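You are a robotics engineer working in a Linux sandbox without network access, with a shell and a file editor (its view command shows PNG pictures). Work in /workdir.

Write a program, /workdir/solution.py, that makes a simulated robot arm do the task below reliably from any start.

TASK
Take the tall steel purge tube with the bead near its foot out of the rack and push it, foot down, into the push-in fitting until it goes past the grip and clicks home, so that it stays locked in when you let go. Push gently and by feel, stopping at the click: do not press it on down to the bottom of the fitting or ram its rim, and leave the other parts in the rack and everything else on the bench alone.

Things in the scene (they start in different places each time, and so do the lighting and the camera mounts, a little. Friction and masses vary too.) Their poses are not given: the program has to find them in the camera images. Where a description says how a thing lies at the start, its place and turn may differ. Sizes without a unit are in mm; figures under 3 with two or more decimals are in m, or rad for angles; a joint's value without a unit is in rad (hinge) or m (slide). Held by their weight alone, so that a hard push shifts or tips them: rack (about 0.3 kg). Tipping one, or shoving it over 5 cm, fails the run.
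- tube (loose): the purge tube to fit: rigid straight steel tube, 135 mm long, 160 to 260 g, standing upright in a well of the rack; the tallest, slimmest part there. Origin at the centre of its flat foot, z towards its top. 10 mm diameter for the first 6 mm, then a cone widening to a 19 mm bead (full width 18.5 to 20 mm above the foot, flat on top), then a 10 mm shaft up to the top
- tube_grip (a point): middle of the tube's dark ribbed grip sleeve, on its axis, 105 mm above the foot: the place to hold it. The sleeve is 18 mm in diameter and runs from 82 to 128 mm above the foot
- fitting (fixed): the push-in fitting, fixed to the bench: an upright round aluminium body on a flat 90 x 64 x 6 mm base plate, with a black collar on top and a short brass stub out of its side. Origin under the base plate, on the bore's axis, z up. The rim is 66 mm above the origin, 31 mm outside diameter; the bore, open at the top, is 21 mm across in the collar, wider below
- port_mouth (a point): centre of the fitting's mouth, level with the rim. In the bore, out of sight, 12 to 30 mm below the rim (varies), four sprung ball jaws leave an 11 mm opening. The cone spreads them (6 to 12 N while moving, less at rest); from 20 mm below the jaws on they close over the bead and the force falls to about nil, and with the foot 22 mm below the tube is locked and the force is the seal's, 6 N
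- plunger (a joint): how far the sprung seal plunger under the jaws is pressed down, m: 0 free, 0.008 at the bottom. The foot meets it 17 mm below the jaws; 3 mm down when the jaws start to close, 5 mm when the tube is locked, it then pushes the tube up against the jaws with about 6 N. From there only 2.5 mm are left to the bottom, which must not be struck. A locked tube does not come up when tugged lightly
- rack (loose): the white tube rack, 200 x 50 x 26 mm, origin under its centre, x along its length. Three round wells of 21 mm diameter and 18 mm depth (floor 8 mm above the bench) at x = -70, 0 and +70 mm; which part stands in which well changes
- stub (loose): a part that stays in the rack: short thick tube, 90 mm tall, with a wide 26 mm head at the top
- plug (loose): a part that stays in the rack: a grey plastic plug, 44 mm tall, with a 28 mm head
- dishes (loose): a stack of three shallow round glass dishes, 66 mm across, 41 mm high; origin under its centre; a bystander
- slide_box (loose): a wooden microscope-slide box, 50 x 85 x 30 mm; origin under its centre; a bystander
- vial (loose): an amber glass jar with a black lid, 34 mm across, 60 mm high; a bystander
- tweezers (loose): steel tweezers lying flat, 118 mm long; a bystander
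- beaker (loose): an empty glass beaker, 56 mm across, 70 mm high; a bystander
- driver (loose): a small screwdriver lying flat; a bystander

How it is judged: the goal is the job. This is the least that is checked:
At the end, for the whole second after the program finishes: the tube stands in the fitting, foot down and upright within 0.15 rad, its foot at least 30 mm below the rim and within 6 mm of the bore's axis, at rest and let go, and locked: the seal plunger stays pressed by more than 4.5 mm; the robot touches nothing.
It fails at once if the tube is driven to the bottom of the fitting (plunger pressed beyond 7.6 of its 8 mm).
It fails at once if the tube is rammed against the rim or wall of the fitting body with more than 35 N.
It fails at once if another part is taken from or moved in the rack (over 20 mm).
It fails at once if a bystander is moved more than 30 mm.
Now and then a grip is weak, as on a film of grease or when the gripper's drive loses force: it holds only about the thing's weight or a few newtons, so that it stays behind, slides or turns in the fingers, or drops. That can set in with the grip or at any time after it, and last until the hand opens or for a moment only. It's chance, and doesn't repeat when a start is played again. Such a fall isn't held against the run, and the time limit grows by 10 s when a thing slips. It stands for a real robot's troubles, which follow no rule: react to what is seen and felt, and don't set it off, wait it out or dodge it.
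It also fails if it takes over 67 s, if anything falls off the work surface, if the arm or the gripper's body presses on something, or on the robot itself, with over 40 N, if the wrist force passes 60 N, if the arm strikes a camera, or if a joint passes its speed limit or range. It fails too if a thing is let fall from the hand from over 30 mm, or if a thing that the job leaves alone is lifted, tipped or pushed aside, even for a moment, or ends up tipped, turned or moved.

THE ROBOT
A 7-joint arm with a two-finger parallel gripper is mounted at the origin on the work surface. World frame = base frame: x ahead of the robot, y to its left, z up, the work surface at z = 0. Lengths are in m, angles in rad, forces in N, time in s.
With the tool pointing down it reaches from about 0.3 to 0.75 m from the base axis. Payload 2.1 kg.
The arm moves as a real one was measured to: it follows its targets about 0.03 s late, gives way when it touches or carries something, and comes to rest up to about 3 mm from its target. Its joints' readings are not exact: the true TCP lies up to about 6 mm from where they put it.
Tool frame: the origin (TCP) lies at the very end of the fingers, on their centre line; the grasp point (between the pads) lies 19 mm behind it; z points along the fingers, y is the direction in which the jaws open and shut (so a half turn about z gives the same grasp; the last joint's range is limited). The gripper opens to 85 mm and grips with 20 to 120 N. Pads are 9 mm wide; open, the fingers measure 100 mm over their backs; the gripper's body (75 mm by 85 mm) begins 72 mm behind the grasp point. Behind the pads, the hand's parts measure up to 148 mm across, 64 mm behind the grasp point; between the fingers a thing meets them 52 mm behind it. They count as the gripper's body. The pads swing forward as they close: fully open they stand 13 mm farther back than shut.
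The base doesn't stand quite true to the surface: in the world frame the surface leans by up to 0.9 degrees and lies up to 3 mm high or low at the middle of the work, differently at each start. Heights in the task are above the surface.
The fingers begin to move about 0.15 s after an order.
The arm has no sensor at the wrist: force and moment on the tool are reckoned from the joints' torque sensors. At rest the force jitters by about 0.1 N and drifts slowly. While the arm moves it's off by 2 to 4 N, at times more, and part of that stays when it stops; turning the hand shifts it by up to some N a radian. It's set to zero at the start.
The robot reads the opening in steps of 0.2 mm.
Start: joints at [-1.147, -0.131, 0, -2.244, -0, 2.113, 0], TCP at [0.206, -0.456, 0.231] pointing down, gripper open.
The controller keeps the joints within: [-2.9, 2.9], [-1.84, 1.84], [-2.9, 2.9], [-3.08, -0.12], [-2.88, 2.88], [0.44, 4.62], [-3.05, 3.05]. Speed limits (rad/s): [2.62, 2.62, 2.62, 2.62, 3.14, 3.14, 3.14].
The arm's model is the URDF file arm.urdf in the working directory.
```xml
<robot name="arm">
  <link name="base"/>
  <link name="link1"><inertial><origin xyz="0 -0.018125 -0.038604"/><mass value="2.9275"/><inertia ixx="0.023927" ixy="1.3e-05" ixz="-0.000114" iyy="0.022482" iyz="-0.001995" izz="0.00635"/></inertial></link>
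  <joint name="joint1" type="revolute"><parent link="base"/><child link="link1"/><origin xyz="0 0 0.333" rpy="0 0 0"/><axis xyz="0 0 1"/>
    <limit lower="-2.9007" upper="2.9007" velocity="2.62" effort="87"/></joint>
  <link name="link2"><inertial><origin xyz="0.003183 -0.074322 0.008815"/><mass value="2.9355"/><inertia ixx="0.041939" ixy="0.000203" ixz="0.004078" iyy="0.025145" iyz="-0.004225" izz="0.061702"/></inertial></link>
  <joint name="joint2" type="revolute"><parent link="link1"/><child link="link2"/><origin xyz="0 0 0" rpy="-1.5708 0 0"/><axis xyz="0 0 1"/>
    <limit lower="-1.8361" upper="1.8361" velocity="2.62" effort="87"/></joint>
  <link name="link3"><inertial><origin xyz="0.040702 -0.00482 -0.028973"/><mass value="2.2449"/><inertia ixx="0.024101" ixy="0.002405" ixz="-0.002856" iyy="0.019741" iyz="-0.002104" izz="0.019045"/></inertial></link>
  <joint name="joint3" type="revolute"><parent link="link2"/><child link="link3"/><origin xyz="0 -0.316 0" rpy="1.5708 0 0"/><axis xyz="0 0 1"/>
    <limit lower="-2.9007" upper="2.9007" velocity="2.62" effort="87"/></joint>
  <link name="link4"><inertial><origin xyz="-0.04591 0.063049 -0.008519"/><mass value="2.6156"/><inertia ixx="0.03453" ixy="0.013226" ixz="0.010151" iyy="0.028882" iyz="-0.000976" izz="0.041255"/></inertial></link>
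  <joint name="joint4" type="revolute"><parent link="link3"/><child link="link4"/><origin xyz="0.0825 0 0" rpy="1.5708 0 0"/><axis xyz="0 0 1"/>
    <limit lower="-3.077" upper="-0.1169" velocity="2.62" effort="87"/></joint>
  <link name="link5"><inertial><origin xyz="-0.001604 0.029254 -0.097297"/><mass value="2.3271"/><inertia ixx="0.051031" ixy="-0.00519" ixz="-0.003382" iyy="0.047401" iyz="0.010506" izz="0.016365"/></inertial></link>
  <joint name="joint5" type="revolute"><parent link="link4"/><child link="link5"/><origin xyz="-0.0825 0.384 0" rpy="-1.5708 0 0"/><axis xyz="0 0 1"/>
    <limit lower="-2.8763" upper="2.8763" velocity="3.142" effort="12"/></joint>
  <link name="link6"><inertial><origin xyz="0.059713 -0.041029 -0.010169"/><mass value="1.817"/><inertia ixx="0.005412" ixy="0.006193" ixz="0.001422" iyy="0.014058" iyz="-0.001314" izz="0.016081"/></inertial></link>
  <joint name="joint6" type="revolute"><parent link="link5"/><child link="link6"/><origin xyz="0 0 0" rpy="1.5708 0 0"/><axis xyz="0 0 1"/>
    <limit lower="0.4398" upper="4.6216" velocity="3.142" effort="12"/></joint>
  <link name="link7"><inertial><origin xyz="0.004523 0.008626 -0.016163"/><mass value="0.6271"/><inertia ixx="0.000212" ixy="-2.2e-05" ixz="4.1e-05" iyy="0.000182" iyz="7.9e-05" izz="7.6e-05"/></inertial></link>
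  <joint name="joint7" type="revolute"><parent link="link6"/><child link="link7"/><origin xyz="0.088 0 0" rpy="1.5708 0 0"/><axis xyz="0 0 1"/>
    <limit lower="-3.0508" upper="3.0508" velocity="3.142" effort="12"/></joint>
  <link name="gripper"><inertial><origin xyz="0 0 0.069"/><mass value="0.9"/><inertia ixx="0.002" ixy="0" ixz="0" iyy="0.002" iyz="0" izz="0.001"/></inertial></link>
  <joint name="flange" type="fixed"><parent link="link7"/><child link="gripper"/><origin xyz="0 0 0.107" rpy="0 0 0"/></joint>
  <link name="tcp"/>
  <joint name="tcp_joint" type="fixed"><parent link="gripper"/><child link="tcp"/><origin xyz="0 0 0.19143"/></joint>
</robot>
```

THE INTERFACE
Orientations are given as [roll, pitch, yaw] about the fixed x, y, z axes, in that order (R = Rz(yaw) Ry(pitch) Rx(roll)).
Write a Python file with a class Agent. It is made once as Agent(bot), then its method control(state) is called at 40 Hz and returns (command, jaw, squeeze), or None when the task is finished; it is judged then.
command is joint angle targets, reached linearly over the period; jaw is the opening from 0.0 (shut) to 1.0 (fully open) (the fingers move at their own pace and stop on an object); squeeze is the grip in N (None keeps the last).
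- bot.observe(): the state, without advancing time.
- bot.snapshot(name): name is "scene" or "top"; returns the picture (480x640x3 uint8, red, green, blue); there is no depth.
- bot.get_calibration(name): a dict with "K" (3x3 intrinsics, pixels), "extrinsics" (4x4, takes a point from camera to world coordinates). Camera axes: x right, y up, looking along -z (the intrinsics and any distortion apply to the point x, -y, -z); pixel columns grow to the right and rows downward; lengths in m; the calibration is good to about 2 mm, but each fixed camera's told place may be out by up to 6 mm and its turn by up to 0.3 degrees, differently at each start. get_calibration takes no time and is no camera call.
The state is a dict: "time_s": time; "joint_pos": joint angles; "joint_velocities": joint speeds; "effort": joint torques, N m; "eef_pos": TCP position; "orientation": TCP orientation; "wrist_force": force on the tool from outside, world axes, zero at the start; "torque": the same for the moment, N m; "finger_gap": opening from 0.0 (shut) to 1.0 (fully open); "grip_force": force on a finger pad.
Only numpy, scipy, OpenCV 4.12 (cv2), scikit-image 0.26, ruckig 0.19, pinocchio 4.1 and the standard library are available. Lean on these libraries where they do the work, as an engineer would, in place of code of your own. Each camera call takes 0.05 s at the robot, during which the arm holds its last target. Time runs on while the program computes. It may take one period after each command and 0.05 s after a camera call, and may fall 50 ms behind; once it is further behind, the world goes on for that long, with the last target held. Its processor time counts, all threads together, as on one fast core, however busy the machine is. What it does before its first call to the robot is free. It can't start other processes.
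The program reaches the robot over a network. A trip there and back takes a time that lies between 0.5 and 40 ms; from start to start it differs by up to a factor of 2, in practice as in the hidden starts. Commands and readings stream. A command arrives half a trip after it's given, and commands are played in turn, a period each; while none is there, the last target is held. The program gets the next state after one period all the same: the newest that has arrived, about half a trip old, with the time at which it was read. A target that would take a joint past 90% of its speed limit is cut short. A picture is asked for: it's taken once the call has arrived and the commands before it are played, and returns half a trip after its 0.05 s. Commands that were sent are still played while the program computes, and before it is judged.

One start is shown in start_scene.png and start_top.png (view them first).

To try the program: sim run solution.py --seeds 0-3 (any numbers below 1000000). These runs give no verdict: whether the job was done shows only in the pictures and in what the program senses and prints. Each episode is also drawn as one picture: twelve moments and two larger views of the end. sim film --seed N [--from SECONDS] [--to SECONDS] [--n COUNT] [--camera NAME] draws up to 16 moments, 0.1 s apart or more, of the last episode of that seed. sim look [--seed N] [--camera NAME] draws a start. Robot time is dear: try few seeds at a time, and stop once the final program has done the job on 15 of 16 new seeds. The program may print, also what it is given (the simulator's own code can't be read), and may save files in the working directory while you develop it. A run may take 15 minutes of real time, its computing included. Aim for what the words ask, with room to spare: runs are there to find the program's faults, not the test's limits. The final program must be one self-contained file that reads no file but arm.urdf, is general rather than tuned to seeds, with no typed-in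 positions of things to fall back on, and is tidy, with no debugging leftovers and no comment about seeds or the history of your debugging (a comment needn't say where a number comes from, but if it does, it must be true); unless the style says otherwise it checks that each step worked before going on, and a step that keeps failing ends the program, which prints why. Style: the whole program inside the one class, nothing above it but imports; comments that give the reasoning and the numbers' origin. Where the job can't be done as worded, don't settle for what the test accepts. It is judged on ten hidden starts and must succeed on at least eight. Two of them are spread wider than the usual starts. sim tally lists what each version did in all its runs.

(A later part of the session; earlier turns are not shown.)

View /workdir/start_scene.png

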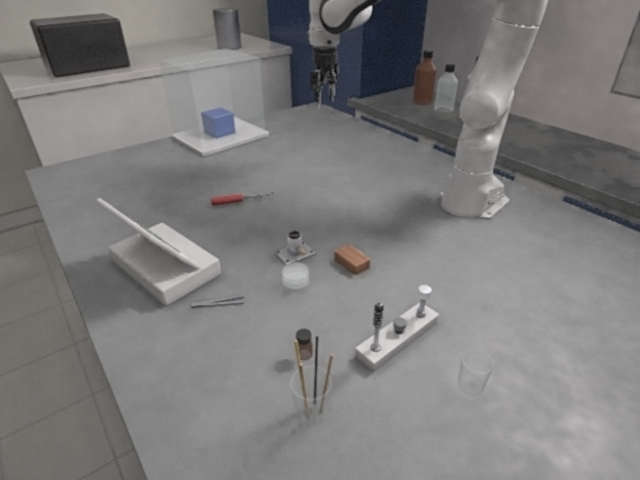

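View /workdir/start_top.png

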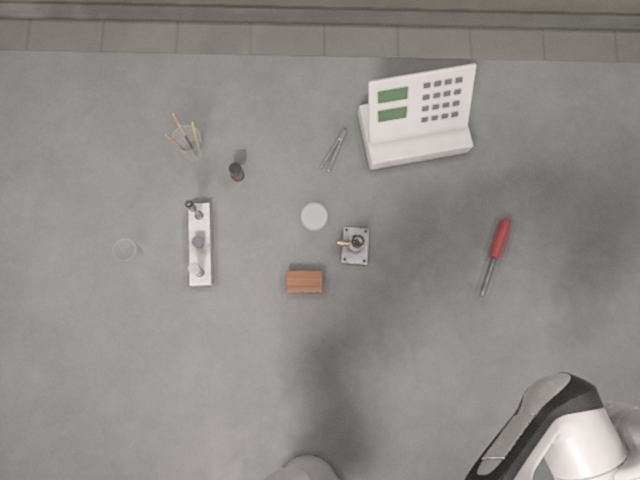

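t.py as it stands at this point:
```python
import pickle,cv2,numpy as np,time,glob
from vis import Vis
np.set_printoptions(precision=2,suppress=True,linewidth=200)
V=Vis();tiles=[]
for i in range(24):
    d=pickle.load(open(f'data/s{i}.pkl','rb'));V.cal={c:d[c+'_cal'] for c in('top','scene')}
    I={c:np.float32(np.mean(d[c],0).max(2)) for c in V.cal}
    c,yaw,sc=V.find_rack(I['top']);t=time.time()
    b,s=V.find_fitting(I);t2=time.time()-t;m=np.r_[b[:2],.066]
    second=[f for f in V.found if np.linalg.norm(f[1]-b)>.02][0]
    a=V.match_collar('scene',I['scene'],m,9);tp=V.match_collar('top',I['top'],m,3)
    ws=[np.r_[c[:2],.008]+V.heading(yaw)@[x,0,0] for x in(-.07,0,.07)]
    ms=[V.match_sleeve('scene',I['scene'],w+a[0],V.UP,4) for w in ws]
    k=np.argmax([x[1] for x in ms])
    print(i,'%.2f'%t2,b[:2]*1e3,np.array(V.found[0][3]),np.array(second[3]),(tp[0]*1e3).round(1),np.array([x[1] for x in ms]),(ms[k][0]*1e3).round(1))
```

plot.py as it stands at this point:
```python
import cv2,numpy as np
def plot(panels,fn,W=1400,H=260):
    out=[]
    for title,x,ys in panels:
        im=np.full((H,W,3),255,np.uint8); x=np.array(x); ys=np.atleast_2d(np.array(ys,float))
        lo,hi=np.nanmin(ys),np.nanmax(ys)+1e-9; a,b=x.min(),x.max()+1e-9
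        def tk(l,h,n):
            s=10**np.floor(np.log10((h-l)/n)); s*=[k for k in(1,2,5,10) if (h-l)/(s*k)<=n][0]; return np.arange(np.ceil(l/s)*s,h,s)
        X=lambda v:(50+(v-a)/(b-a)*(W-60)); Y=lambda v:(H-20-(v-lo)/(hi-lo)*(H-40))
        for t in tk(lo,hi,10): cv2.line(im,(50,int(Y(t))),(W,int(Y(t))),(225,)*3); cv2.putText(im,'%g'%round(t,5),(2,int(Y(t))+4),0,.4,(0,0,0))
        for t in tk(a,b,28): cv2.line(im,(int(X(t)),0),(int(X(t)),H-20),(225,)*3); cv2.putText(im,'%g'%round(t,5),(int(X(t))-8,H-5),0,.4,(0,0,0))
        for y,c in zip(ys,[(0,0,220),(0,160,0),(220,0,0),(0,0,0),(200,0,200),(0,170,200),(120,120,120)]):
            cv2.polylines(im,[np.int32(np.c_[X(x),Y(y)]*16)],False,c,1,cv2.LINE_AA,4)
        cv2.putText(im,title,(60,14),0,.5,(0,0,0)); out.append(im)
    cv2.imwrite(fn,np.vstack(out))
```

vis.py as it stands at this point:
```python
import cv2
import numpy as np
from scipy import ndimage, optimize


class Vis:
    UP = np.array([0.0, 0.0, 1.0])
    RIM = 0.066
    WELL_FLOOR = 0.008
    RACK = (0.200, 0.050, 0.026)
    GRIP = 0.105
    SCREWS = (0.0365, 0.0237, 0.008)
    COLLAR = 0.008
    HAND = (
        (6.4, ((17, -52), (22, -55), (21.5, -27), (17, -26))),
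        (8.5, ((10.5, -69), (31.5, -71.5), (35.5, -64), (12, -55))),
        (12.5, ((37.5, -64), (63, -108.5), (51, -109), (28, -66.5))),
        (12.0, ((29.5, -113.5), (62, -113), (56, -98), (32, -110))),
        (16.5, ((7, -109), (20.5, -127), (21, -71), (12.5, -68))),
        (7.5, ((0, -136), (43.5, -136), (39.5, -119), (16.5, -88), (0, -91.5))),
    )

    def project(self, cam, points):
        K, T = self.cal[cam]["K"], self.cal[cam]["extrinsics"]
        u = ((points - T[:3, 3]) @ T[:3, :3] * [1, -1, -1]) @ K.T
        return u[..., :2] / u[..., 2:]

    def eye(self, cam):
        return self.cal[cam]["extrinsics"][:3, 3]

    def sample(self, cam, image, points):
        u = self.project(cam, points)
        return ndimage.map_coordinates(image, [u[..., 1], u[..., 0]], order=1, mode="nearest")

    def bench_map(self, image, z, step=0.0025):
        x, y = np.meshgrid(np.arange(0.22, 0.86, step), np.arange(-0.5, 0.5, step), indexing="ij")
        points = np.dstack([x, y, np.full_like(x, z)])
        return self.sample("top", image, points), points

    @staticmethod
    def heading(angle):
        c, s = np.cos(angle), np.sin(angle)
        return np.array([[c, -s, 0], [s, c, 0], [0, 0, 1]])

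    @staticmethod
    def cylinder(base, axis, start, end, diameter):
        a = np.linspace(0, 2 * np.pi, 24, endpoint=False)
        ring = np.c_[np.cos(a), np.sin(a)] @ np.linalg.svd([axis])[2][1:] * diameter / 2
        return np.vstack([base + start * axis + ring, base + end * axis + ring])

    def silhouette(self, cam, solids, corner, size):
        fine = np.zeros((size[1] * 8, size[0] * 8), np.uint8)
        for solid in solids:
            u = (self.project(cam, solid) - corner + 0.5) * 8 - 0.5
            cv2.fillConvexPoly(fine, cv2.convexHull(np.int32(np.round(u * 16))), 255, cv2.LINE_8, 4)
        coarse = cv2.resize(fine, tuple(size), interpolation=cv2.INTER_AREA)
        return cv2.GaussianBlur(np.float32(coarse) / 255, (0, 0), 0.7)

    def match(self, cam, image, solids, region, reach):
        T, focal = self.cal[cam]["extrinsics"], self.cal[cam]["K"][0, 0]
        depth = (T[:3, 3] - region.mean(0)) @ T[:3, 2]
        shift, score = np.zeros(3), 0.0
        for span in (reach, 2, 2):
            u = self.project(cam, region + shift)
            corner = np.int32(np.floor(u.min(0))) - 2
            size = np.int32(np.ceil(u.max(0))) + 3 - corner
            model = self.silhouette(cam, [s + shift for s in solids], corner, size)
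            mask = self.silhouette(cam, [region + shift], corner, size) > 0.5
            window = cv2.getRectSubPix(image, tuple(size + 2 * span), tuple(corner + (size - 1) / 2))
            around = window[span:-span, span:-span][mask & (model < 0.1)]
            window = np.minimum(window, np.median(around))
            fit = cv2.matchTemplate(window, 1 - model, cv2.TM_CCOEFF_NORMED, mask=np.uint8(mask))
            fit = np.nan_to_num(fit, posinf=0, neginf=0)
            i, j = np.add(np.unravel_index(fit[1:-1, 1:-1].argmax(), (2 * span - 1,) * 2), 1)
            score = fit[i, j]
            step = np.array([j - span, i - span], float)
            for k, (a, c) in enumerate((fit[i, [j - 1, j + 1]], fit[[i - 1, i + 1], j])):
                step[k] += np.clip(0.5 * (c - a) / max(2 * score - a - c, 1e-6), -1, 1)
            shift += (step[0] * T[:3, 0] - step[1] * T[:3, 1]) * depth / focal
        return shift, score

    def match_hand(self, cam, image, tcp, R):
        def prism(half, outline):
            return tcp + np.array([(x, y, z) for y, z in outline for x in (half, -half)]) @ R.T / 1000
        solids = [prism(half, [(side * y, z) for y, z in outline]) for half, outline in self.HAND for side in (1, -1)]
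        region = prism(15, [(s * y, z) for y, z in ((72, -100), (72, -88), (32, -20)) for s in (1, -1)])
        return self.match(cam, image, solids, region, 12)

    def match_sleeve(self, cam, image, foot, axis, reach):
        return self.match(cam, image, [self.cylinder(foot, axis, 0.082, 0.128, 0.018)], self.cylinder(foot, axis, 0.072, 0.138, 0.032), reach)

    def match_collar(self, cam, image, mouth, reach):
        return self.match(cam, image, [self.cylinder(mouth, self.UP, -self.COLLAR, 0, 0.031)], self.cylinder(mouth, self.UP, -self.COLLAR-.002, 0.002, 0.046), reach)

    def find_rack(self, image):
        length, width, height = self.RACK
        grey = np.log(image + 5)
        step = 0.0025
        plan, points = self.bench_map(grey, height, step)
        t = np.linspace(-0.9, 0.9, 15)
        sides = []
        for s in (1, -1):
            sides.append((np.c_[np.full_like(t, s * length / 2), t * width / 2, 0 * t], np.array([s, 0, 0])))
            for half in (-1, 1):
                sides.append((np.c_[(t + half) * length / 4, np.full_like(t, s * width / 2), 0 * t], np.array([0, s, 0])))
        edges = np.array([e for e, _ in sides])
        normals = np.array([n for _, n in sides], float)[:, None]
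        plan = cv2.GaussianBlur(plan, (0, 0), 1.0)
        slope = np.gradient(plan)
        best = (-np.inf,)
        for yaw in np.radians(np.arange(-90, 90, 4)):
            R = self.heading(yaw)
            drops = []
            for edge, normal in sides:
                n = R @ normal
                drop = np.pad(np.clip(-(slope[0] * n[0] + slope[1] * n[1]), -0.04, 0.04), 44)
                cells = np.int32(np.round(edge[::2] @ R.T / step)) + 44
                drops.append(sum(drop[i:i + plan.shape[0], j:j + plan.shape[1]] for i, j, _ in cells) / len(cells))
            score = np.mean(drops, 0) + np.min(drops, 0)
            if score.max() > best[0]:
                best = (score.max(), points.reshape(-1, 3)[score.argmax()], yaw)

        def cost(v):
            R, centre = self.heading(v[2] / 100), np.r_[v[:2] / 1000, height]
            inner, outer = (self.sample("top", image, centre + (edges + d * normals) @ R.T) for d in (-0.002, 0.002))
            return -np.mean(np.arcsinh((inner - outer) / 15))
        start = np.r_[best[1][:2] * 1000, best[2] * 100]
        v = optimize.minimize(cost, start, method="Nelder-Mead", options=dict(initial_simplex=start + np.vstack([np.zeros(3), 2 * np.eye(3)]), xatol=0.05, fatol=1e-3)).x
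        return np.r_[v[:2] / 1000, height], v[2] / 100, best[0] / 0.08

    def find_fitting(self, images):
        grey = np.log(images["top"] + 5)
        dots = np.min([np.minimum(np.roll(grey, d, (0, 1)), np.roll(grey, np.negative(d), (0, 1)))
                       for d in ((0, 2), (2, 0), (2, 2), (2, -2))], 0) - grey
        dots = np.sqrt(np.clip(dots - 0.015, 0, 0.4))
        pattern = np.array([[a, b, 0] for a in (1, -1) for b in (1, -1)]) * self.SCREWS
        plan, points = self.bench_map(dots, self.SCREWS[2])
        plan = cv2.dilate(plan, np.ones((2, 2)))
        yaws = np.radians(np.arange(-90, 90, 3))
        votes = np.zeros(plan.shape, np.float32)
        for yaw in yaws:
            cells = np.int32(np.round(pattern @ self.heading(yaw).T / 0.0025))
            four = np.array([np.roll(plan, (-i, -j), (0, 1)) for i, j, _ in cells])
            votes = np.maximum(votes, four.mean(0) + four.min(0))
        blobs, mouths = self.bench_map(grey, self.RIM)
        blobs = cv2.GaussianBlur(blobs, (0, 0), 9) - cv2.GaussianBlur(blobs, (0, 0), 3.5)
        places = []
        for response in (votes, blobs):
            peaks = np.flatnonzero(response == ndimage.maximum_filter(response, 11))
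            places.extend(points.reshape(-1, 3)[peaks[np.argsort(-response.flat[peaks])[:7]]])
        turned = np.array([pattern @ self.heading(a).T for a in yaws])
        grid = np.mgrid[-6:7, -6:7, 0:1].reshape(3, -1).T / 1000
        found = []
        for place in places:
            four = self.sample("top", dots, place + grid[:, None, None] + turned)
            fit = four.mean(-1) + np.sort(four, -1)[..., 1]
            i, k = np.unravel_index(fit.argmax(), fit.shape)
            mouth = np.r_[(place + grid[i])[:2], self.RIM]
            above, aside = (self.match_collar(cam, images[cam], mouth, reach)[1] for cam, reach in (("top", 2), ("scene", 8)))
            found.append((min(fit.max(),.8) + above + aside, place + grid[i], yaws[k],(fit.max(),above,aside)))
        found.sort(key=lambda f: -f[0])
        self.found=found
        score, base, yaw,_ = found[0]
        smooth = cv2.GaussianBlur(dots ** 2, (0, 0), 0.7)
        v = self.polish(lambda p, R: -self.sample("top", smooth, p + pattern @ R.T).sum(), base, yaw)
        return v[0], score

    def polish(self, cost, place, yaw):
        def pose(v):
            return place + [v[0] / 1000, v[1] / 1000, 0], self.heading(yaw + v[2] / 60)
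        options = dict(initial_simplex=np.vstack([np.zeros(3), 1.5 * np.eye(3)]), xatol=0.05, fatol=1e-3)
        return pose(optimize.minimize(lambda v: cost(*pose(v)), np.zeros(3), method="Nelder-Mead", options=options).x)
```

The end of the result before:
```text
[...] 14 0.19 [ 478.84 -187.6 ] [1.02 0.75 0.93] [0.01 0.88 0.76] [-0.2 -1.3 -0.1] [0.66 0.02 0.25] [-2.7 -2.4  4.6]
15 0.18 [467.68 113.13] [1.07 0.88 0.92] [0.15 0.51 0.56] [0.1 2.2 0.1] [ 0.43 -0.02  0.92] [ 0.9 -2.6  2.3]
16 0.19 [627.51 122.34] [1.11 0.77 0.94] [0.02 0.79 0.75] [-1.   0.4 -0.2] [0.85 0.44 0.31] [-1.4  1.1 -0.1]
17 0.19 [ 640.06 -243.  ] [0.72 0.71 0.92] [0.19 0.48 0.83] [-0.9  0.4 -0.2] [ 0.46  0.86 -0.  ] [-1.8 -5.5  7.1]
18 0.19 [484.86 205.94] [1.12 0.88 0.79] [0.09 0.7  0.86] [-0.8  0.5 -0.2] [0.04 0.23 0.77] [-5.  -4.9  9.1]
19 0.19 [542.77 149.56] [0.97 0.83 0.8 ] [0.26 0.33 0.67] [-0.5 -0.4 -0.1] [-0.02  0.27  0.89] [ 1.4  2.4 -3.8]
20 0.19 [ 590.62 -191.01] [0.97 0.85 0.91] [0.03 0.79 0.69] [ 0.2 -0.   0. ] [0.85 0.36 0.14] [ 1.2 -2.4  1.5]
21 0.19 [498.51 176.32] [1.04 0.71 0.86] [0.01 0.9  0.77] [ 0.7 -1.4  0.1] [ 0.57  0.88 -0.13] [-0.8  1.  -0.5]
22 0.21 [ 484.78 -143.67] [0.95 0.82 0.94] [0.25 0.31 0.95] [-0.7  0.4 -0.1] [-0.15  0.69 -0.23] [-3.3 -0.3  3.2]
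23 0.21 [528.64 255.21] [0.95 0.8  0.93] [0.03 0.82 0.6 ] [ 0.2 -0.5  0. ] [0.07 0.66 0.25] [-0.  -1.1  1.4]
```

```bash
cd /workdir; python - <<'E'
s=open('vis.py').read()
s=s.replace('''            score = fit[i, j]
''','''            score = fit[i, j]
            patch = window[i:i + size[1], j:j + size[0]]
            contrast = 1 - patch[mask & (model > 0.8)].mean() / patch[mask & (model < 0.1)].mean()
''').replace("        return shift, score\n","        self.con=contrast\n        return shift, score * min(1, np.sqrt(max(contrast, 0) / 0.3))\n")
s=s.replace('''axis, reach):
''','''axis, reach):
        image = cv2.morphologyEx(image, cv2.MORPH_OPEN, np.ones((4, 1)))
''')
open('vis.py','w').write(s)
E
python t.py | cut -d']' -f2-
```

```text
 [1.02 0.78 0.91] [0.02 0.85 0.72] [ 1.3 -1.2  0.3] [0.12 0.86 0.03] [ 1.3  0.9 -2.1]
 [1.08 0.83 0.94] [0.01 0.89 0.73] [-0.2  0.1 -0. ] [0.72 0.   0.03] [ 0.7 -2.4  1.9]
 [1.02 0.79 0.92] [0.03 0.76 0.77] [-2.1 -0.9 -0.4] [0.93 0.15 0.21] [ 2.   1.8 -3.4]
 [0.94 0.77 0.94] [0.03 0.73 0.7 ] [-1.3 -1.6 -0.2] [0.05 0.7  0.32] [-1.2 -3.5  4.7]
 [1.09 0.76 0.91] [0.02 0.85 0.58] [ 0.5 -2.7  0.1] [ 0.01 -0.    0.79] [ 4.3 -0.1 -3.3]
 [0.79 0.76 0.96] [0.03 0.92 0.76] [ 0. -0.  0.] [-0.    0.07  0.89] [-1.   3.  -2.4]
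 [1.07 0.85 0.92] [0.09 0.89 0.73] [-0.2  0.1 -0. ] [0.18 0.82 0.36] [ 1.4 -0.1 -1.1]
 [1.   0.8  0.94] [0.03 0.82 0.78] [-1.8 -1.  -0.4] [ 0.03 -0.    0.91] [ 1.5  2.2 -3.5]
 [1.05 0.69 0.94] [0.16 0.53 0.92] [0.2 0.8 0. ] [0.92 0.08 0.  ] [-0.2  3.  -3.4]
 [1.05 0.82 0.94] [0.03 0.84 0.73] [ 1.  -0.9  0.2] [0.87 0.   0.13] [ 0.6  1.2 -1.9]
 [0.85 0.87 0.92] [0.02 0.87 0.75] [0.9 0.6 0.2] [-0.    0.92  0.01] [ 0.7  3.7 -4.7]
 [1.02 0.67 0.94] [0.02 0.81 0.73] [0.3 0.1 0. ] [ 0.01  0.92 -0.  ] [-1.5 -0.1  1.3]
 [1.12 0.58 0.94] [0.36 0.22 0.95] [-0.8  0.9 -0.2] [ 0.15 -0.    0.91] [-2.  -0.6  2.3]
 [0.83 0.75 0.94] [0.   0.81 0.72] [-0.1 -2.5 -0. ] [ 0.    0.88 -0.  ] [-1.3  4.4 -3.6]
 [1.02 0.75 0.93] [0.01 0.88 0.76] [-0.2 -1.3 -0.1] [ 0.74 -0.    0.09] [-2.1 -1.2  3. ]
 [1.07 0.88 0.92] [0.06 0.36 0.7 ] [0.1 2.2 0.1] [ 0.23 -0.    0.93] [ 1.9 -1.4  0. ]
 [1.11 0.77 0.94] [0.02 0.79 0.75] [-1.   0.4 -0.2] [0.89 0.22 0.12] [-0.2  2.4 -2.4]
 [0.72 0.71 0.92] [0.02 0.6  0.73] [-0.9  0.4 -0.2] [0.21 0.9  0.  ] [-1.1 -4.6  5.6]
 [1.12 0.88 0.79] [0.09 0.62 0.86] [-0.8  0.5 -0.2] [-0.    0.09  0.79] [-3.7 -3.2  6.3]
 [0.97 0.83 0.8 ] [0.07 0.36 0.66] [-0.5 -0.4 -0.1] [0.02 0.1  0.88] [ 2.3  3.5 -5.8]
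 [0.97 0.85 0.91] [0.03 0.72 0.69] [ 0.2 -0.   0. ] [0.91 0.15 0.01] [ 2.  -1.5 -0.1]
 [1.04 0.67 0.86] [0.01 0.9  0.77] [ 0.7 -1.4  0.1] [ 0.39  0.9  -0.  ] [ 0.2  2.3 -2.7]
 [0.95 0.82 0.94] [0.03 0.7  0.73] [-0.7  0.4 -0.1] [-0.    0.78  0.09] [-1.9  0.8  0.7]
 [0.95 0.8  0.93] [0.03 0.82 0.6 ] [ 0.2 -0.5  0. ] [0.   0.72 0.1 ] [ 0.4 -0.3  0. ]
```

```bash
cd /workdir; cat > v1.py <<'E'
import pinocchio as pin
from ruckig import InputParameter, Ruckig, Trajectory
from scipy.spatial.transform import Rotation
class Agent(Vis):
    DT=0.025
    def __init__(self, bot):
        self.bot = bot
        self.model = pin.buildModelFromUrdf("arm.urdf")
        self.data = self.model.createData()
        self.tcp = self.model.getFrameId("tcp")
        self.cal = {cam: bot.get_calibration(cam) for cam in ("top", "scene")}
        self.job = self.run()
        self.q = None
        self.jaw, self.squeeze = 0.018/0.085, 70.0
        self.tag=''
    def control(self, state):
        self.state = state
        self.pos = np.array(state["eef_pos"]); self.force=np.array(state['wrist_force'])
        if self.q is None: self.q = np.array(state["joint_pos"])
        try: next(self.job)
        except StopIteration: return None
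        return self.q, self.jaw, self.squeeze
    def fk(self, q):
        pin.framesForwardKinematics(self.model, self.data, q)
        T = self.data.oMf[self.tcp]
        return T.translation.copy(), T.rotation.copy()
    def ik(self, p, R, q):
        q = np.array(q,float)
        for _ in range(60):
            here, turn = self.fk(q)
            error = np.r_[p - here, pin.log3(R @ turn.T)]
            if np.abs(error).max() < 1e-6: break
            J = pin.computeFrameJacobian(self.model, self.data, q, self.tcp, pin.LOCAL_WORLD_ALIGNED)
            step = J.T @ np.linalg.solve(J @ J.T + 1e-4 * np.eye(6), error)
            q += step / max(1, np.abs(step).max() / 0.3)
        return q
    def profile(self, start, end, speed, accel):
        plan = InputParameter(len(start))
        plan.current_position, plan.target_position = list(start), list(end)
        plan.max_velocity, plan.max_acceleration, plan.max_jerk = ([v] * len(start) for v in (speed, accel, 8 * accel))
        path = Trajectory(len(start))
        Ruckig(len(start)).calculate(plan, path)
        for t in np.arange(self.DT, path.duration + self.DT, self.DT):
            yield np.array(path.at_time(min(t, path.duration))[0])
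    def swing(self, p, R):
        a=np.arctan2(p[1],p[0])
        goal=self.ik(p,R,[a,0,0,-2.1,0,2.2,a-np.arctan2(-R[0,1]*-1,-R[1,1])])
        for self.q in self.profile(self.q, goal, 1.3, 3.0): yield
    def line(self, p, speed, R=None):
        p0,R0=self.fk(self.q)
        w=np.zeros(3) if R is None else pin.log3(R@R0.T)
        L=max(np.linalg.norm(p-p0),np.linalg.norm(w)*speed/1.3,1e-6)
        for (s,) in self.profile([0],[L],speed,max(2.5*speed,.1)):
            self.q=self.ik(p0+s/L*(p-p0),pin.exp3(s/L*w)@R0,self.q); yield
    def wait(self,T):
        for _ in range(round(T/self.DT)): yield
    def nudge(self,d):
        p,R=self.fk(self.q); self.q=self.ik(p+d,R,self.q)
    def settle(self,p,T=.4):
        yield from self.wait(.15)
        for _ in range(round(T/self.DT)):
            self.nudge(.12*(p-self.pos)); yield
    def picture(self,cam,n=1):
        return np.float32(np.mean([self.bot.snapshot(cam) for _ in range(n)],0).max(2))
    def down(self,yaw,tilt=0):
        return Rotation.from_euler('xyz',[np.pi,-tilt,yaw]).as_matrix()
    def sight_hand(self,cam):
        yield from self.wait(.3)
        image=self.picture(cam)
        st=self.bot.observe()
        shift,score=self.match_hand(cam,image,*self.fk(np.array(st['joint_pos'])))
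        print('hand',cam,(shift*1e3).round(1),round(float(score),2))
        return shift
    def triangulate(self,views,z):
        A=[self.UP[None]/.004];b=[[z/.004]]
        for cam,point,h,shift in views:
            ray=point-self.eye(cam); N=np.linalg.svd([ray])[2][1:]/.001
            A.append(N);b.append(N@(point-shift-h*self.UP))
        A,b=np.vstack(A),np.concatenate(b); x=np.linalg.lstsq(A,b)[0]
        print('tri',(x*1e3).round(1),(A@x-b).round(1)); return x
    def facing(self,p):
        d=self.eye('scene')-p; return np.arctan2(d[1],d[0])
    def run(self):
        UP=self.UP
        images={c:self.picture(c,2) for c in self.cal}
        rack,yaw,_=self.find_rack(images['top'])
        base,_=self.find_fitting(images)
        mouth=np.r_[base[:2],self.RIM]
        cs,_=self.match_collar('scene',images['scene'],mouth,9)
        wells=[np.r_[rack[:2],.008]+self.heading(yaw)@[x,0,0] for x in(-.07,0,.07)]
        ms=[self.match_sleeve('scene',images['scene'],w+cs,UP,4) for w in wells]
        k=np.argmax([m[1] for m in ms]); well=wells[k]; ss=cs+ms[k][0]
        tops=[]
        for t in (mouth,well):
            a=np.arctan2(t[1],t[0]); u=np.array([np.cos(a),np.sin(a),0])
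            p=u*min(np.hypot(*t[:2]),.62)+.21*UP
            ray=p-self.eye('top')
            yield from self.swing(p,self.down(a,.75+np.arctan2(ray@u,-ray[2])))
            tops.append((yield from self.sight_hand('top')))
        face=self.facing(well)
        yield from self.swing(np.r_[well[:2],.18],self.down(face))
        sh=yield from self.sight_hand('scene')
        foot=self.triangulate([('top',well+.018*UP,.018,tops[1]),('scene',well+ss+.105*UP,.105,sh)],.008)
        self.jaw=.5; self.tag='grasp'
        yield from self.line(foot+.16*UP,.15,self.down(face-np.pi/2))
        yield from self.line(foot+.086*UP,.12)
        yield from self.settle(foot+.086*UP)
        self.picture('scene')
        for j in np.linspace(.5,.18,24): self.jaw=j; yield
        self.jaw=0
        yield from self.wait(.4); print('gap',self.state['finger_gap']*85,self.state['grip_force'],(self.pos-foot)*1e3)
        self.picture('scene'); self.tag='lift'
        p=self.fk(self.q)[0]
        yield from self.line(p+.025*UP,.05)
        yield from self.line(np.r_[p[:2],.215],.15)
        self.tag='carry'
        yield from self.line(np.r_[mouth[:2],.215],.25,self.down(self.facing(mouth)))
        sh=yield from self.sight_hand('scene')
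        m=self.triangulate([('top',base,.008-.066,tops[0]),('scene',mouth+cs,0,sh)],.066)
        self.mouth=m
        yield from self.line(m+.094*UP,.1)
        yield from self.settle(m+.094*UP)
        self.picture('scene');self.tag='push'
        F=[];aim=m[:2].copy();peak=0;low=None
        for i in range(1500):
            d=m[2]+.086-self.pos[2]
            if d<-.001: F.append(self.force); 
            f=self.force-np.mean(F[-15:],0)
            v=.008 if peak<4 else .003
            if d>.002:
                l=np.linalg.norm(f[:2]); aim+=f[:2]/max(l,1e-6)*max(l-1.5,0)*.001*self.DT
            self.nudge(np.r_[.05*(aim-self.pos[:2]),-v*self.DT]); yield
            peak=max(peak,f[2])
            if peak>5 and f[2]<.4*peak and d>.028 and low is None: low=d
            if low and (f[2]>5.5 or d>low+.003): break
            if f[2]>22 or d>.056: break
        print('stop',d,low,peak,f,(aim-m[:2])*1e3)
        yield from self.wait(.5); self.tag='tug'
        for i in range(100):
            self.nudge(.005*self.DT*UP); yield
            if self.force[2]-np.mean(F[-15:],0)[2]<-4: break
        yield from self.wait(.3)
        self.picture('scene')
        self.jaw=.5; yield from self.wait(.6)
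        yield from self.line(self.pos+.08*UP,.15)
        self.picture('scene')
E
cat > logwrap.py <<'E'

import pickle as _pk, time as _t
_Base=Agent
class _Bot:
    def __init__(s,b,pics): s.b=b; s.pics=pics
    def __getattr__(s,n): return getattr(s.b,n)
    def snapshot(s,c):
        im=s.b.snapshot(c); s.pics.append((c,s.b.observe(),im)); return im
class Agent(_Base):
    def __init__(s,bot):
        s._log=[];s._pics=[];s._fn='/workdir/logs/%d.pkl'%(_t.time_ns()//1000%10**11);print(s._fn); super().__init__(_Bot(bot,s._pics))
    def _dump(s): _pk.dump(dict(log=s._log,pics=s._pics,cal=s.cal,mouth=getattr(s,'mouth',None)),open(s._fn,'wb'))
    def control(s,st):
        try: r=super().control(st)
        except Exception: s._dump(); raise
        g=s.job; names=[]
        while g is not None and hasattr(g,'gi_code'): names.append(g.gi_code.co_name); g=g.gi_yieldfrom
        s._log.append((st,s.fk(s.q)[0],getattr(s,'tag','')+'/'.join(names)))
        if r is None or len(s._log)%400==0 and st['time_s']>58: s._dump()
        return r
E
mkdir -p logs; cat vis.py v1.py logwrap.py > dev.py; sim run dev.py --seeds 0-1
```

```text
seed 0: ran (31.9 s, 0.45 s of it while the program computed)
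  peaks (forces smoothed over 0.04 s; joint_speed as a share of its limit): {'wrist_N': 3.28, 'joint_speed': 0.54}
  printed:
    /workdir/logs/15601553342.pkl
    hand top [3.1 2.3 0.6] 0.91
    hand top [3.4 1.6 0.7] 0.91
    hand scene [-3.9  1.1  2. ] 0.95
    tri [585.  115.5  12.4] [ 1.1 -0.6  0.2  0.7 -0.1]
    gap 0.0 0.0 [ 5.03587371e-02 -3.10361252e-02  8.60796812e+01]
    hand scene [-4.8 -0.6  4.5] 0.73
    tri [ 497.9 -171.1   65.3] [-0.2  0.6 -0.9 -1.1 -0.1]
    stop 0.056038205618476236 None 1.5835659326529499 [0.05442735 0.2407739  0.29210141] [0. 0.]
seed 1: ran (31.98 s, 0.46 s of it while the program computed)
  peaks (forces smoothed over 0.04 s; joint_speed as a share of its limit): {'wrist_N': 3.43, 'joint_speed': 0.42}
  printed:
    /workdir/logs/15601552772.pkl
    hand top [-7.5  6.7 -1.4] 0.91
    hand top [-7.4  7.9 -1.4] 0.9
    hand scene [ 2.9  1.4 -4.1] 0.95
    tri [ 577.1 -133.8    6.2] [-0.5 -0.6  1.1  1.2  0.2]
    gap 0.0 0.0 [ 1.70868180e-02 -4.34175652e-02  8.61295584e+01]
    hand scene [ 1.9 -0.9 -0.6] 0.7
    tri [615.8 152.9  63.4] [-0.6 -0.8  0.8  1.   0.4]
    stop 0.05613708648864013 None 0.797467052167647 [ 1.10080869  0.33112223 -0.29077996] [ 0.27943232 -0.72963818]
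seed 0 drawn, picture: /workdir/pics/film_30_0.png
seed 1 drawn, picture: /workdir/pics/film_30_1.png
2 run
```

```bash
cd /workdir; cat > show.py <<'E'
import pickle,sys,cv2,numpy as np
from plot import plot
E=pickle.load(open(sys.argv[1],'rb'));L=E['log']
t=np.array([l[0]['time_s'] for l in L]);F=np.array([l[0]['wrist_force'] for l in L]);P=np.array([l[0]['eef_pos'] for l in L]);C=np.array([l[1] for l in L])
G=np.array([l[0]['finger_gap']*85 for l in L]);GF=np.array([l[0]['grip_force'] for l in L])
a,b=map(float,sys.argv[2:4]) if len(sys.argv)>3 else (0,99)
m=(t>a)&(t<b)
last=None
for l in L:
    if l[2]!=last: print('%.1f'%l[0]['time_s'],l[2],end=' | ');last=l[2]
plot([('F',t[m],F[m].T),('err',t[m],np.clip((P-C)[m].T*1e3,-8,8)),('z',t[m],[P[m,2]*1e3,C[m,2]*1e3]),('gap,grip',t[m],[G[m],GF[m]]),('xy',t[m],(P[m,:2]-P[m][-1,:2]).T*1e3)],'z.png',H=230)
T=[]
for c,st,im in E['pics'][4:]:
    K,X=E['cal'][c]['K'],E['cal'][c]['extrinsics'];v=(st['eef_pos']-X[:3,3])@X[:3,:3]*[1,-1,-1];u=(K@v)[:2]/v[2]
    x=cv2.resize(cv2.getRectSubPix(im[...,::-1].copy(),(70,110),(round(u[0]),round(u[1])+10)),None,fx=4,fy=4,interpolation=cv2.INTER_CUBIC);cv2.putText(x,'%.1f'%st['time_s'],(5,15),0,.5,(0,255,255));T.append(x)
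T+=[T[0]*0]*(-len(T)%5)
cv2.imwrite('y.png',np.vstack([np.hstack(T[i:i+5]) for i in range(0,len(T),5)]))
E
python show.py logs/15601553342.pkl
```

View /workdir/y.png

```text
0.0 run/swing | 2.6 run/sight_hand/wait | 2.9 run/swing | 3.9 run/sight_hand/wait | 4.2 run/swing | 6.2 run/sight_hand/wait | 6.5 grasprun/line | 9.5 grasprun/settle/wait | 9.6 grasprun/settle | 10.0 grasprun | 10.7 grasprun/wait | 11.1 liftrun/line | 13.4 carryrun/line | 15.2 carryrun/sight_hand/wait | 15.5 carryrun/line | 16.7 carryrun/settle/wait | 16.8 carryrun/settle | 17.2 pushrun | 25.5 pushrun/wait | 26.0 tugrun | 28.5 tugrun/wait | 29.4 tugrun/line | 30.5 tugrun |
```

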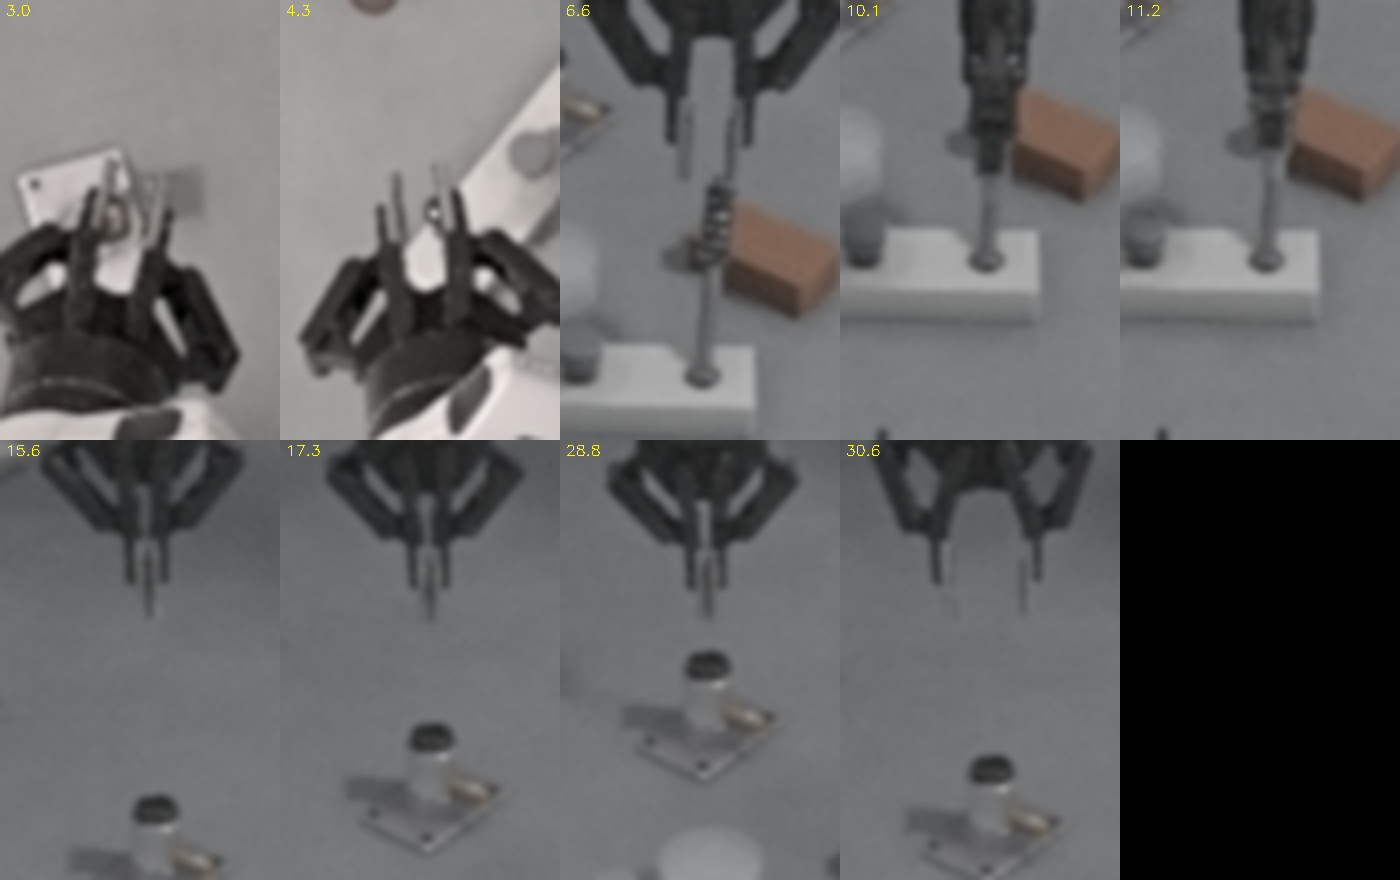

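```bash
cd /workdir; python show.py logs/15601553342.pkl 8.5 14 >/dev/null; sim film --seed 0 --from 9.5 --to 14.5 --n 12
```

View /workdir/z.png

View /workdir/pics/film_30_0.png

```text
picture: /workdir/pics/part_0_0.png
```

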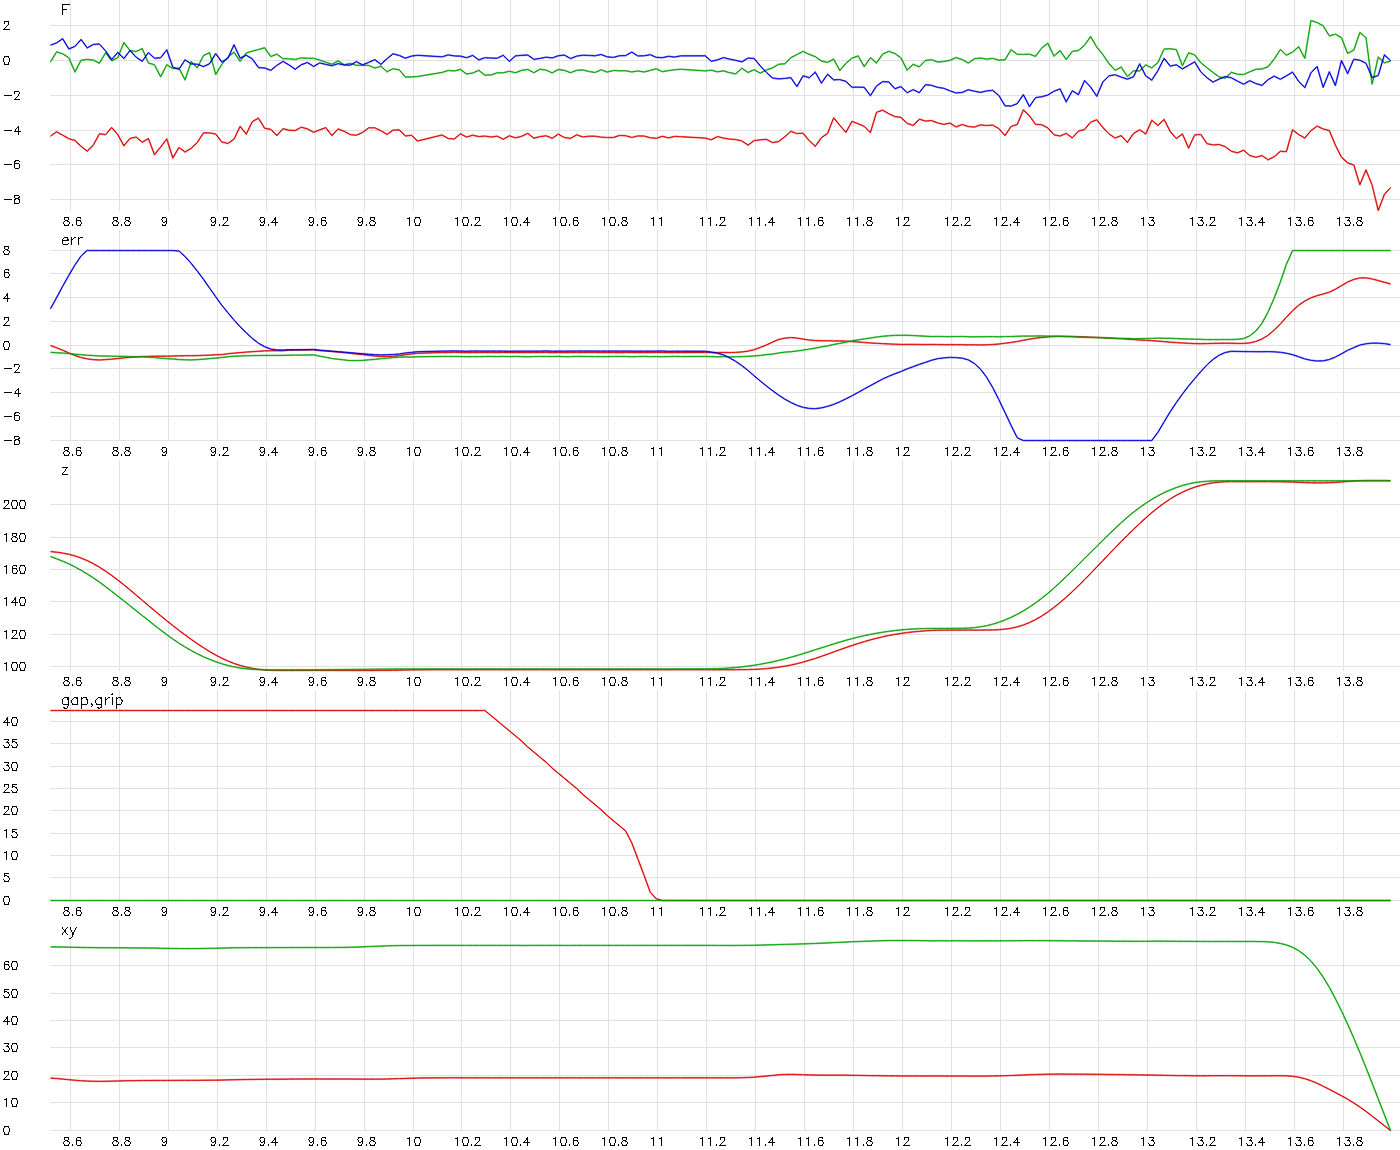

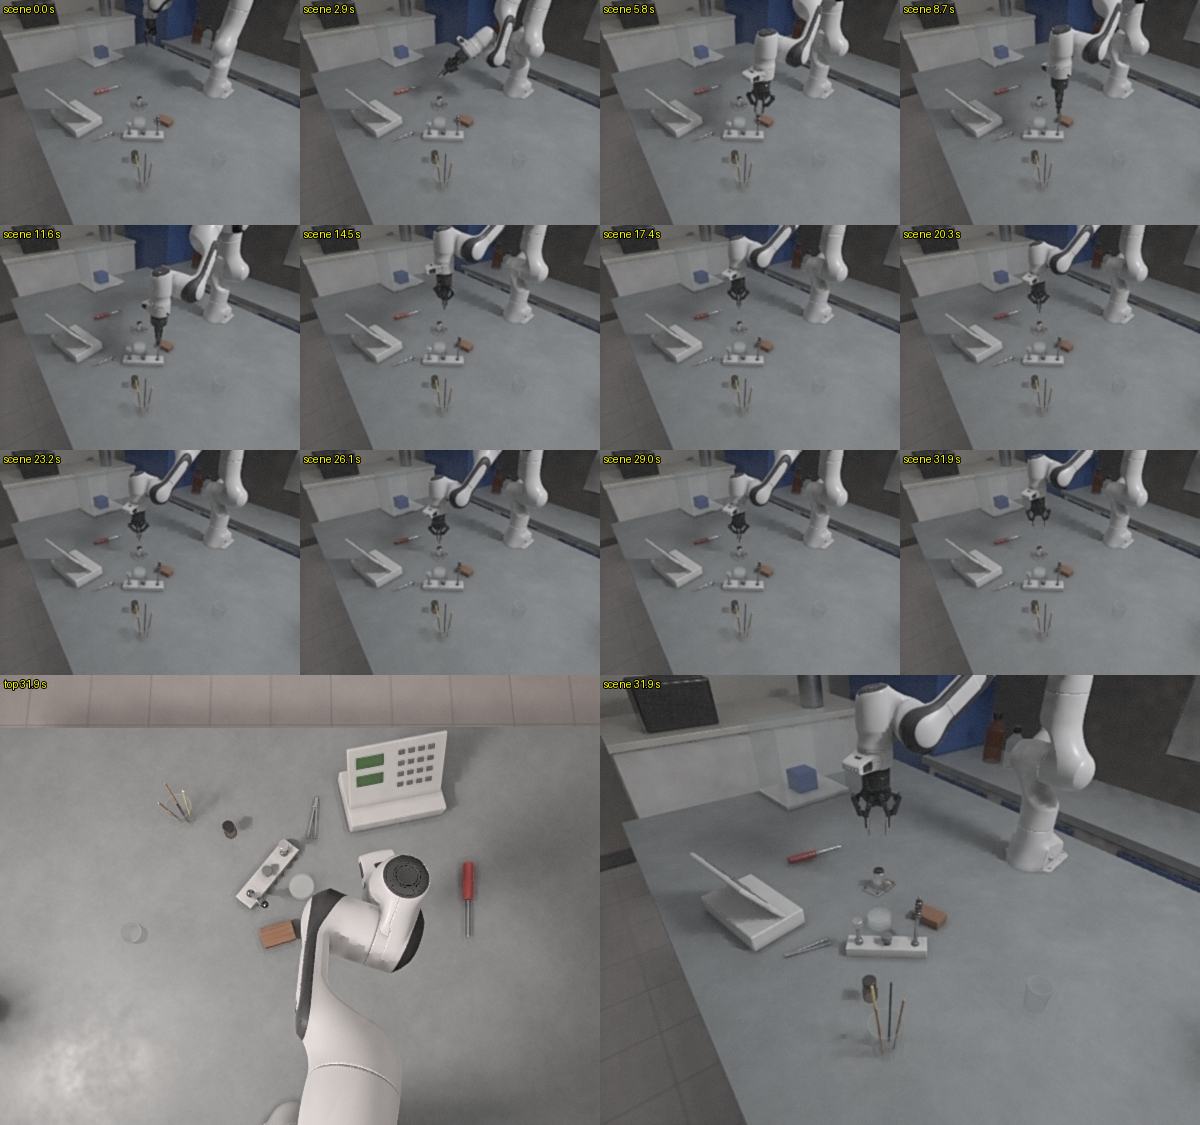

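```bash
cd /workdir; python - <<'E'
import pickle,numpy as np
for f in('15601553342','15601552772'):
  L=pickle.load(open(f'logs/{f}.pkl','rb'))['log']
  for l in L[:260:12]: print('%.1f'%l[0]['time_s'],(l[0]['eef_pos']*1e3).round(),l[0]['joint_pos'].round(2))
E
```

```text
0.0 [ 205. -455.  231.] [-1.15 -0.13  0.   -2.25 -0.    2.11  0.  ]
1.0 [ 222. -440.  216.] [-1.1  -0.13  0.   -2.28 -0.    2.15 -0.01]
1.3 [ 307. -415.  181.] [-0.94 -0.12  0.01 -2.42 -0.    2.45 -0.  ]
1.6 [ 395. -386.  178.] [-0.78 -0.12  0.01 -2.56 -0.    2.84 -0.  ]
1.9 [ 466. -328.  194.] [-0.62 -0.12  0.01 -2.7  -0.    3.23 -0.  ]
2.2 [ 508. -248.  223.] [-0.46 -0.12  0.01 -2.84 -0.    3.61 -0.  ]
2.5 [ 502. -167.  209.] [-0.33 -0.12  0.01 -2.96 -0.    3.78  0.  ]
2.8 [ 501. -169.  210.] [-0.33 -0.12  0.   -2.96 -0.    3.79  0.  ]
3.2 [ 511. -159.  213.] [-0.31 -0.11  0.   -2.95 -0.01  3.79 -0.  ]
3.5 [566. -26. 211.] [-0.06 -0.01  0.01 -2.86 -0.01  3.82 -0.  ]
3.8 [582. 110. 209.] [ 0.18  0.07  0.01 -2.78 -0.    3.85  0.  ]
4.1 [590. 118. 209.] [ 0.2   0.1   0.   -2.75 -0.    3.86  0.  ]
4.5 [590. 118. 209.] [ 0.2   0.1   0.   -2.75 -0.    3.86 -0.01]
4.8 [626. 125. 208.] [ 0.2   0.12  0.   -2.62 -0.    3.67 -0.12]
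5.1 [636. 127. 169.] [ 0.2   0.14  0.   -2.47 -0.    3.29 -0.25]
5.4 [626. 125. 146.] [ 0.2   0.16  0.   -2.32 -0.    2.9  -0.38]
5.7 [597. 119. 143.] [ 0.2   0.18  0.   -2.16 -0.    2.51 -0.5 ]
6.0 [583. 116. 169.] [ 0.2   0.2   0.   -2.01 -0.    2.22 -0.63]
6.3 [588. 117. 179.] [ 0.2   0.22  0.   -1.95 -0.    2.16 -0.67]
6.7 [589. 118. 179.] [ 0.2   0.22  0.   -1.95 -0.    2.16 -0.67]
7.0 [589. 117. 179.] [ 0.2   0.22 -0.01 -1.95  0.    2.16 -0.54]
7.3 [588. 116. 177.] [ 0.23  0.22 -0.04 -1.95  0.01  2.17 -0.18]
0.0 [ 205. -455.  231.] [-1.15 -0.13  0.   -2.25 -0.    2.11 -0.  ]
1.1 [ 222. -440.  208.] [-1.1  -0.11  0.   -2.28 -0.    2.15 -0.01]
1.4 [ 365. -396.  177.] [-0.84 -0.06  0.01 -2.35 -0.    2.45 -0.01]
1.6 [ 510. -307.  175.] [-0.55 -0.01  0.01 -2.44 -0.    2.84 -0.01]
1.9 [ 612. -159.  194.] [-0.27  0.04  0.01 -2.52 -0.    3.23 -0.01]
2.2 [646.  22. 227.] [ 0.02  0.09  0.01 -2.6  -0.    3.62 -0.  ]
2.5 [607. 156. 220.] [ 0.24  0.13  0.01 -2.68  0.    3.85  0.  ]
2.9 [600. 157. 210.] [ 0.26  0.15  0.   -2.7   0.    3.87  0.  ]
3.2 [599. 156. 209.] [ 0.25  0.15  0.   -2.7   0.    3.87  0.  ]
3.5 [603.  36. 210.] [ 0.07  0.11 -0.01 -2.74  0.01  3.86  0.  ]
3.8 [ 578. -114.  210.] [-0.18  0.07 -0.01 -2.79 -0.    3.85  0.  ]
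4.1 [ 568. -124.  210.] [-0.21  0.04 -0.   -2.81 -0.    3.84  0.  ]
4.5 [ 568. -124.  210.] [-0.21  0.04 -0.   -2.81 -0.    3.84  0.  ]
4.8 [ 599. -131.  211.] [-0.21  0.06 -0.   -2.7  -0.    3.7  -0.15]
5.1 [ 612. -134.  175.] [-0.21  0.08 -0.   -2.55 -0.    3.34 -0.4 ]
5.4 [ 604. -132.  149.] [-0.21  0.1  -0.   -2.4  -0.    2.95 -0.66]
5.7 [ 577. -127.  143.] [-0.21  0.12 -0.   -2.25 -0.    2.56 -0.92]
6.0 [ 560. -123.  167.] [-0.21  0.14 -0.   -2.09 -0.    2.25 -1.16]
6.3 [ 567. -125.  179.] [-0.21  0.16 -0.   -2.02 -0.    2.18 -1.22]
6.7 [ 568. -125.  179.] [-0.21  0.16 -0.   -2.02 -0.    2.18 -1.22]
7.0 [ 567. -126.  179.] [-0.21  0.16 -0.   -2.02 -0.    2.18 -1.11]
7.3 [ 569. -128.  175.] [-0.19  0.17 -0.03 -2.02  0.01  2.19 -0.75]
```

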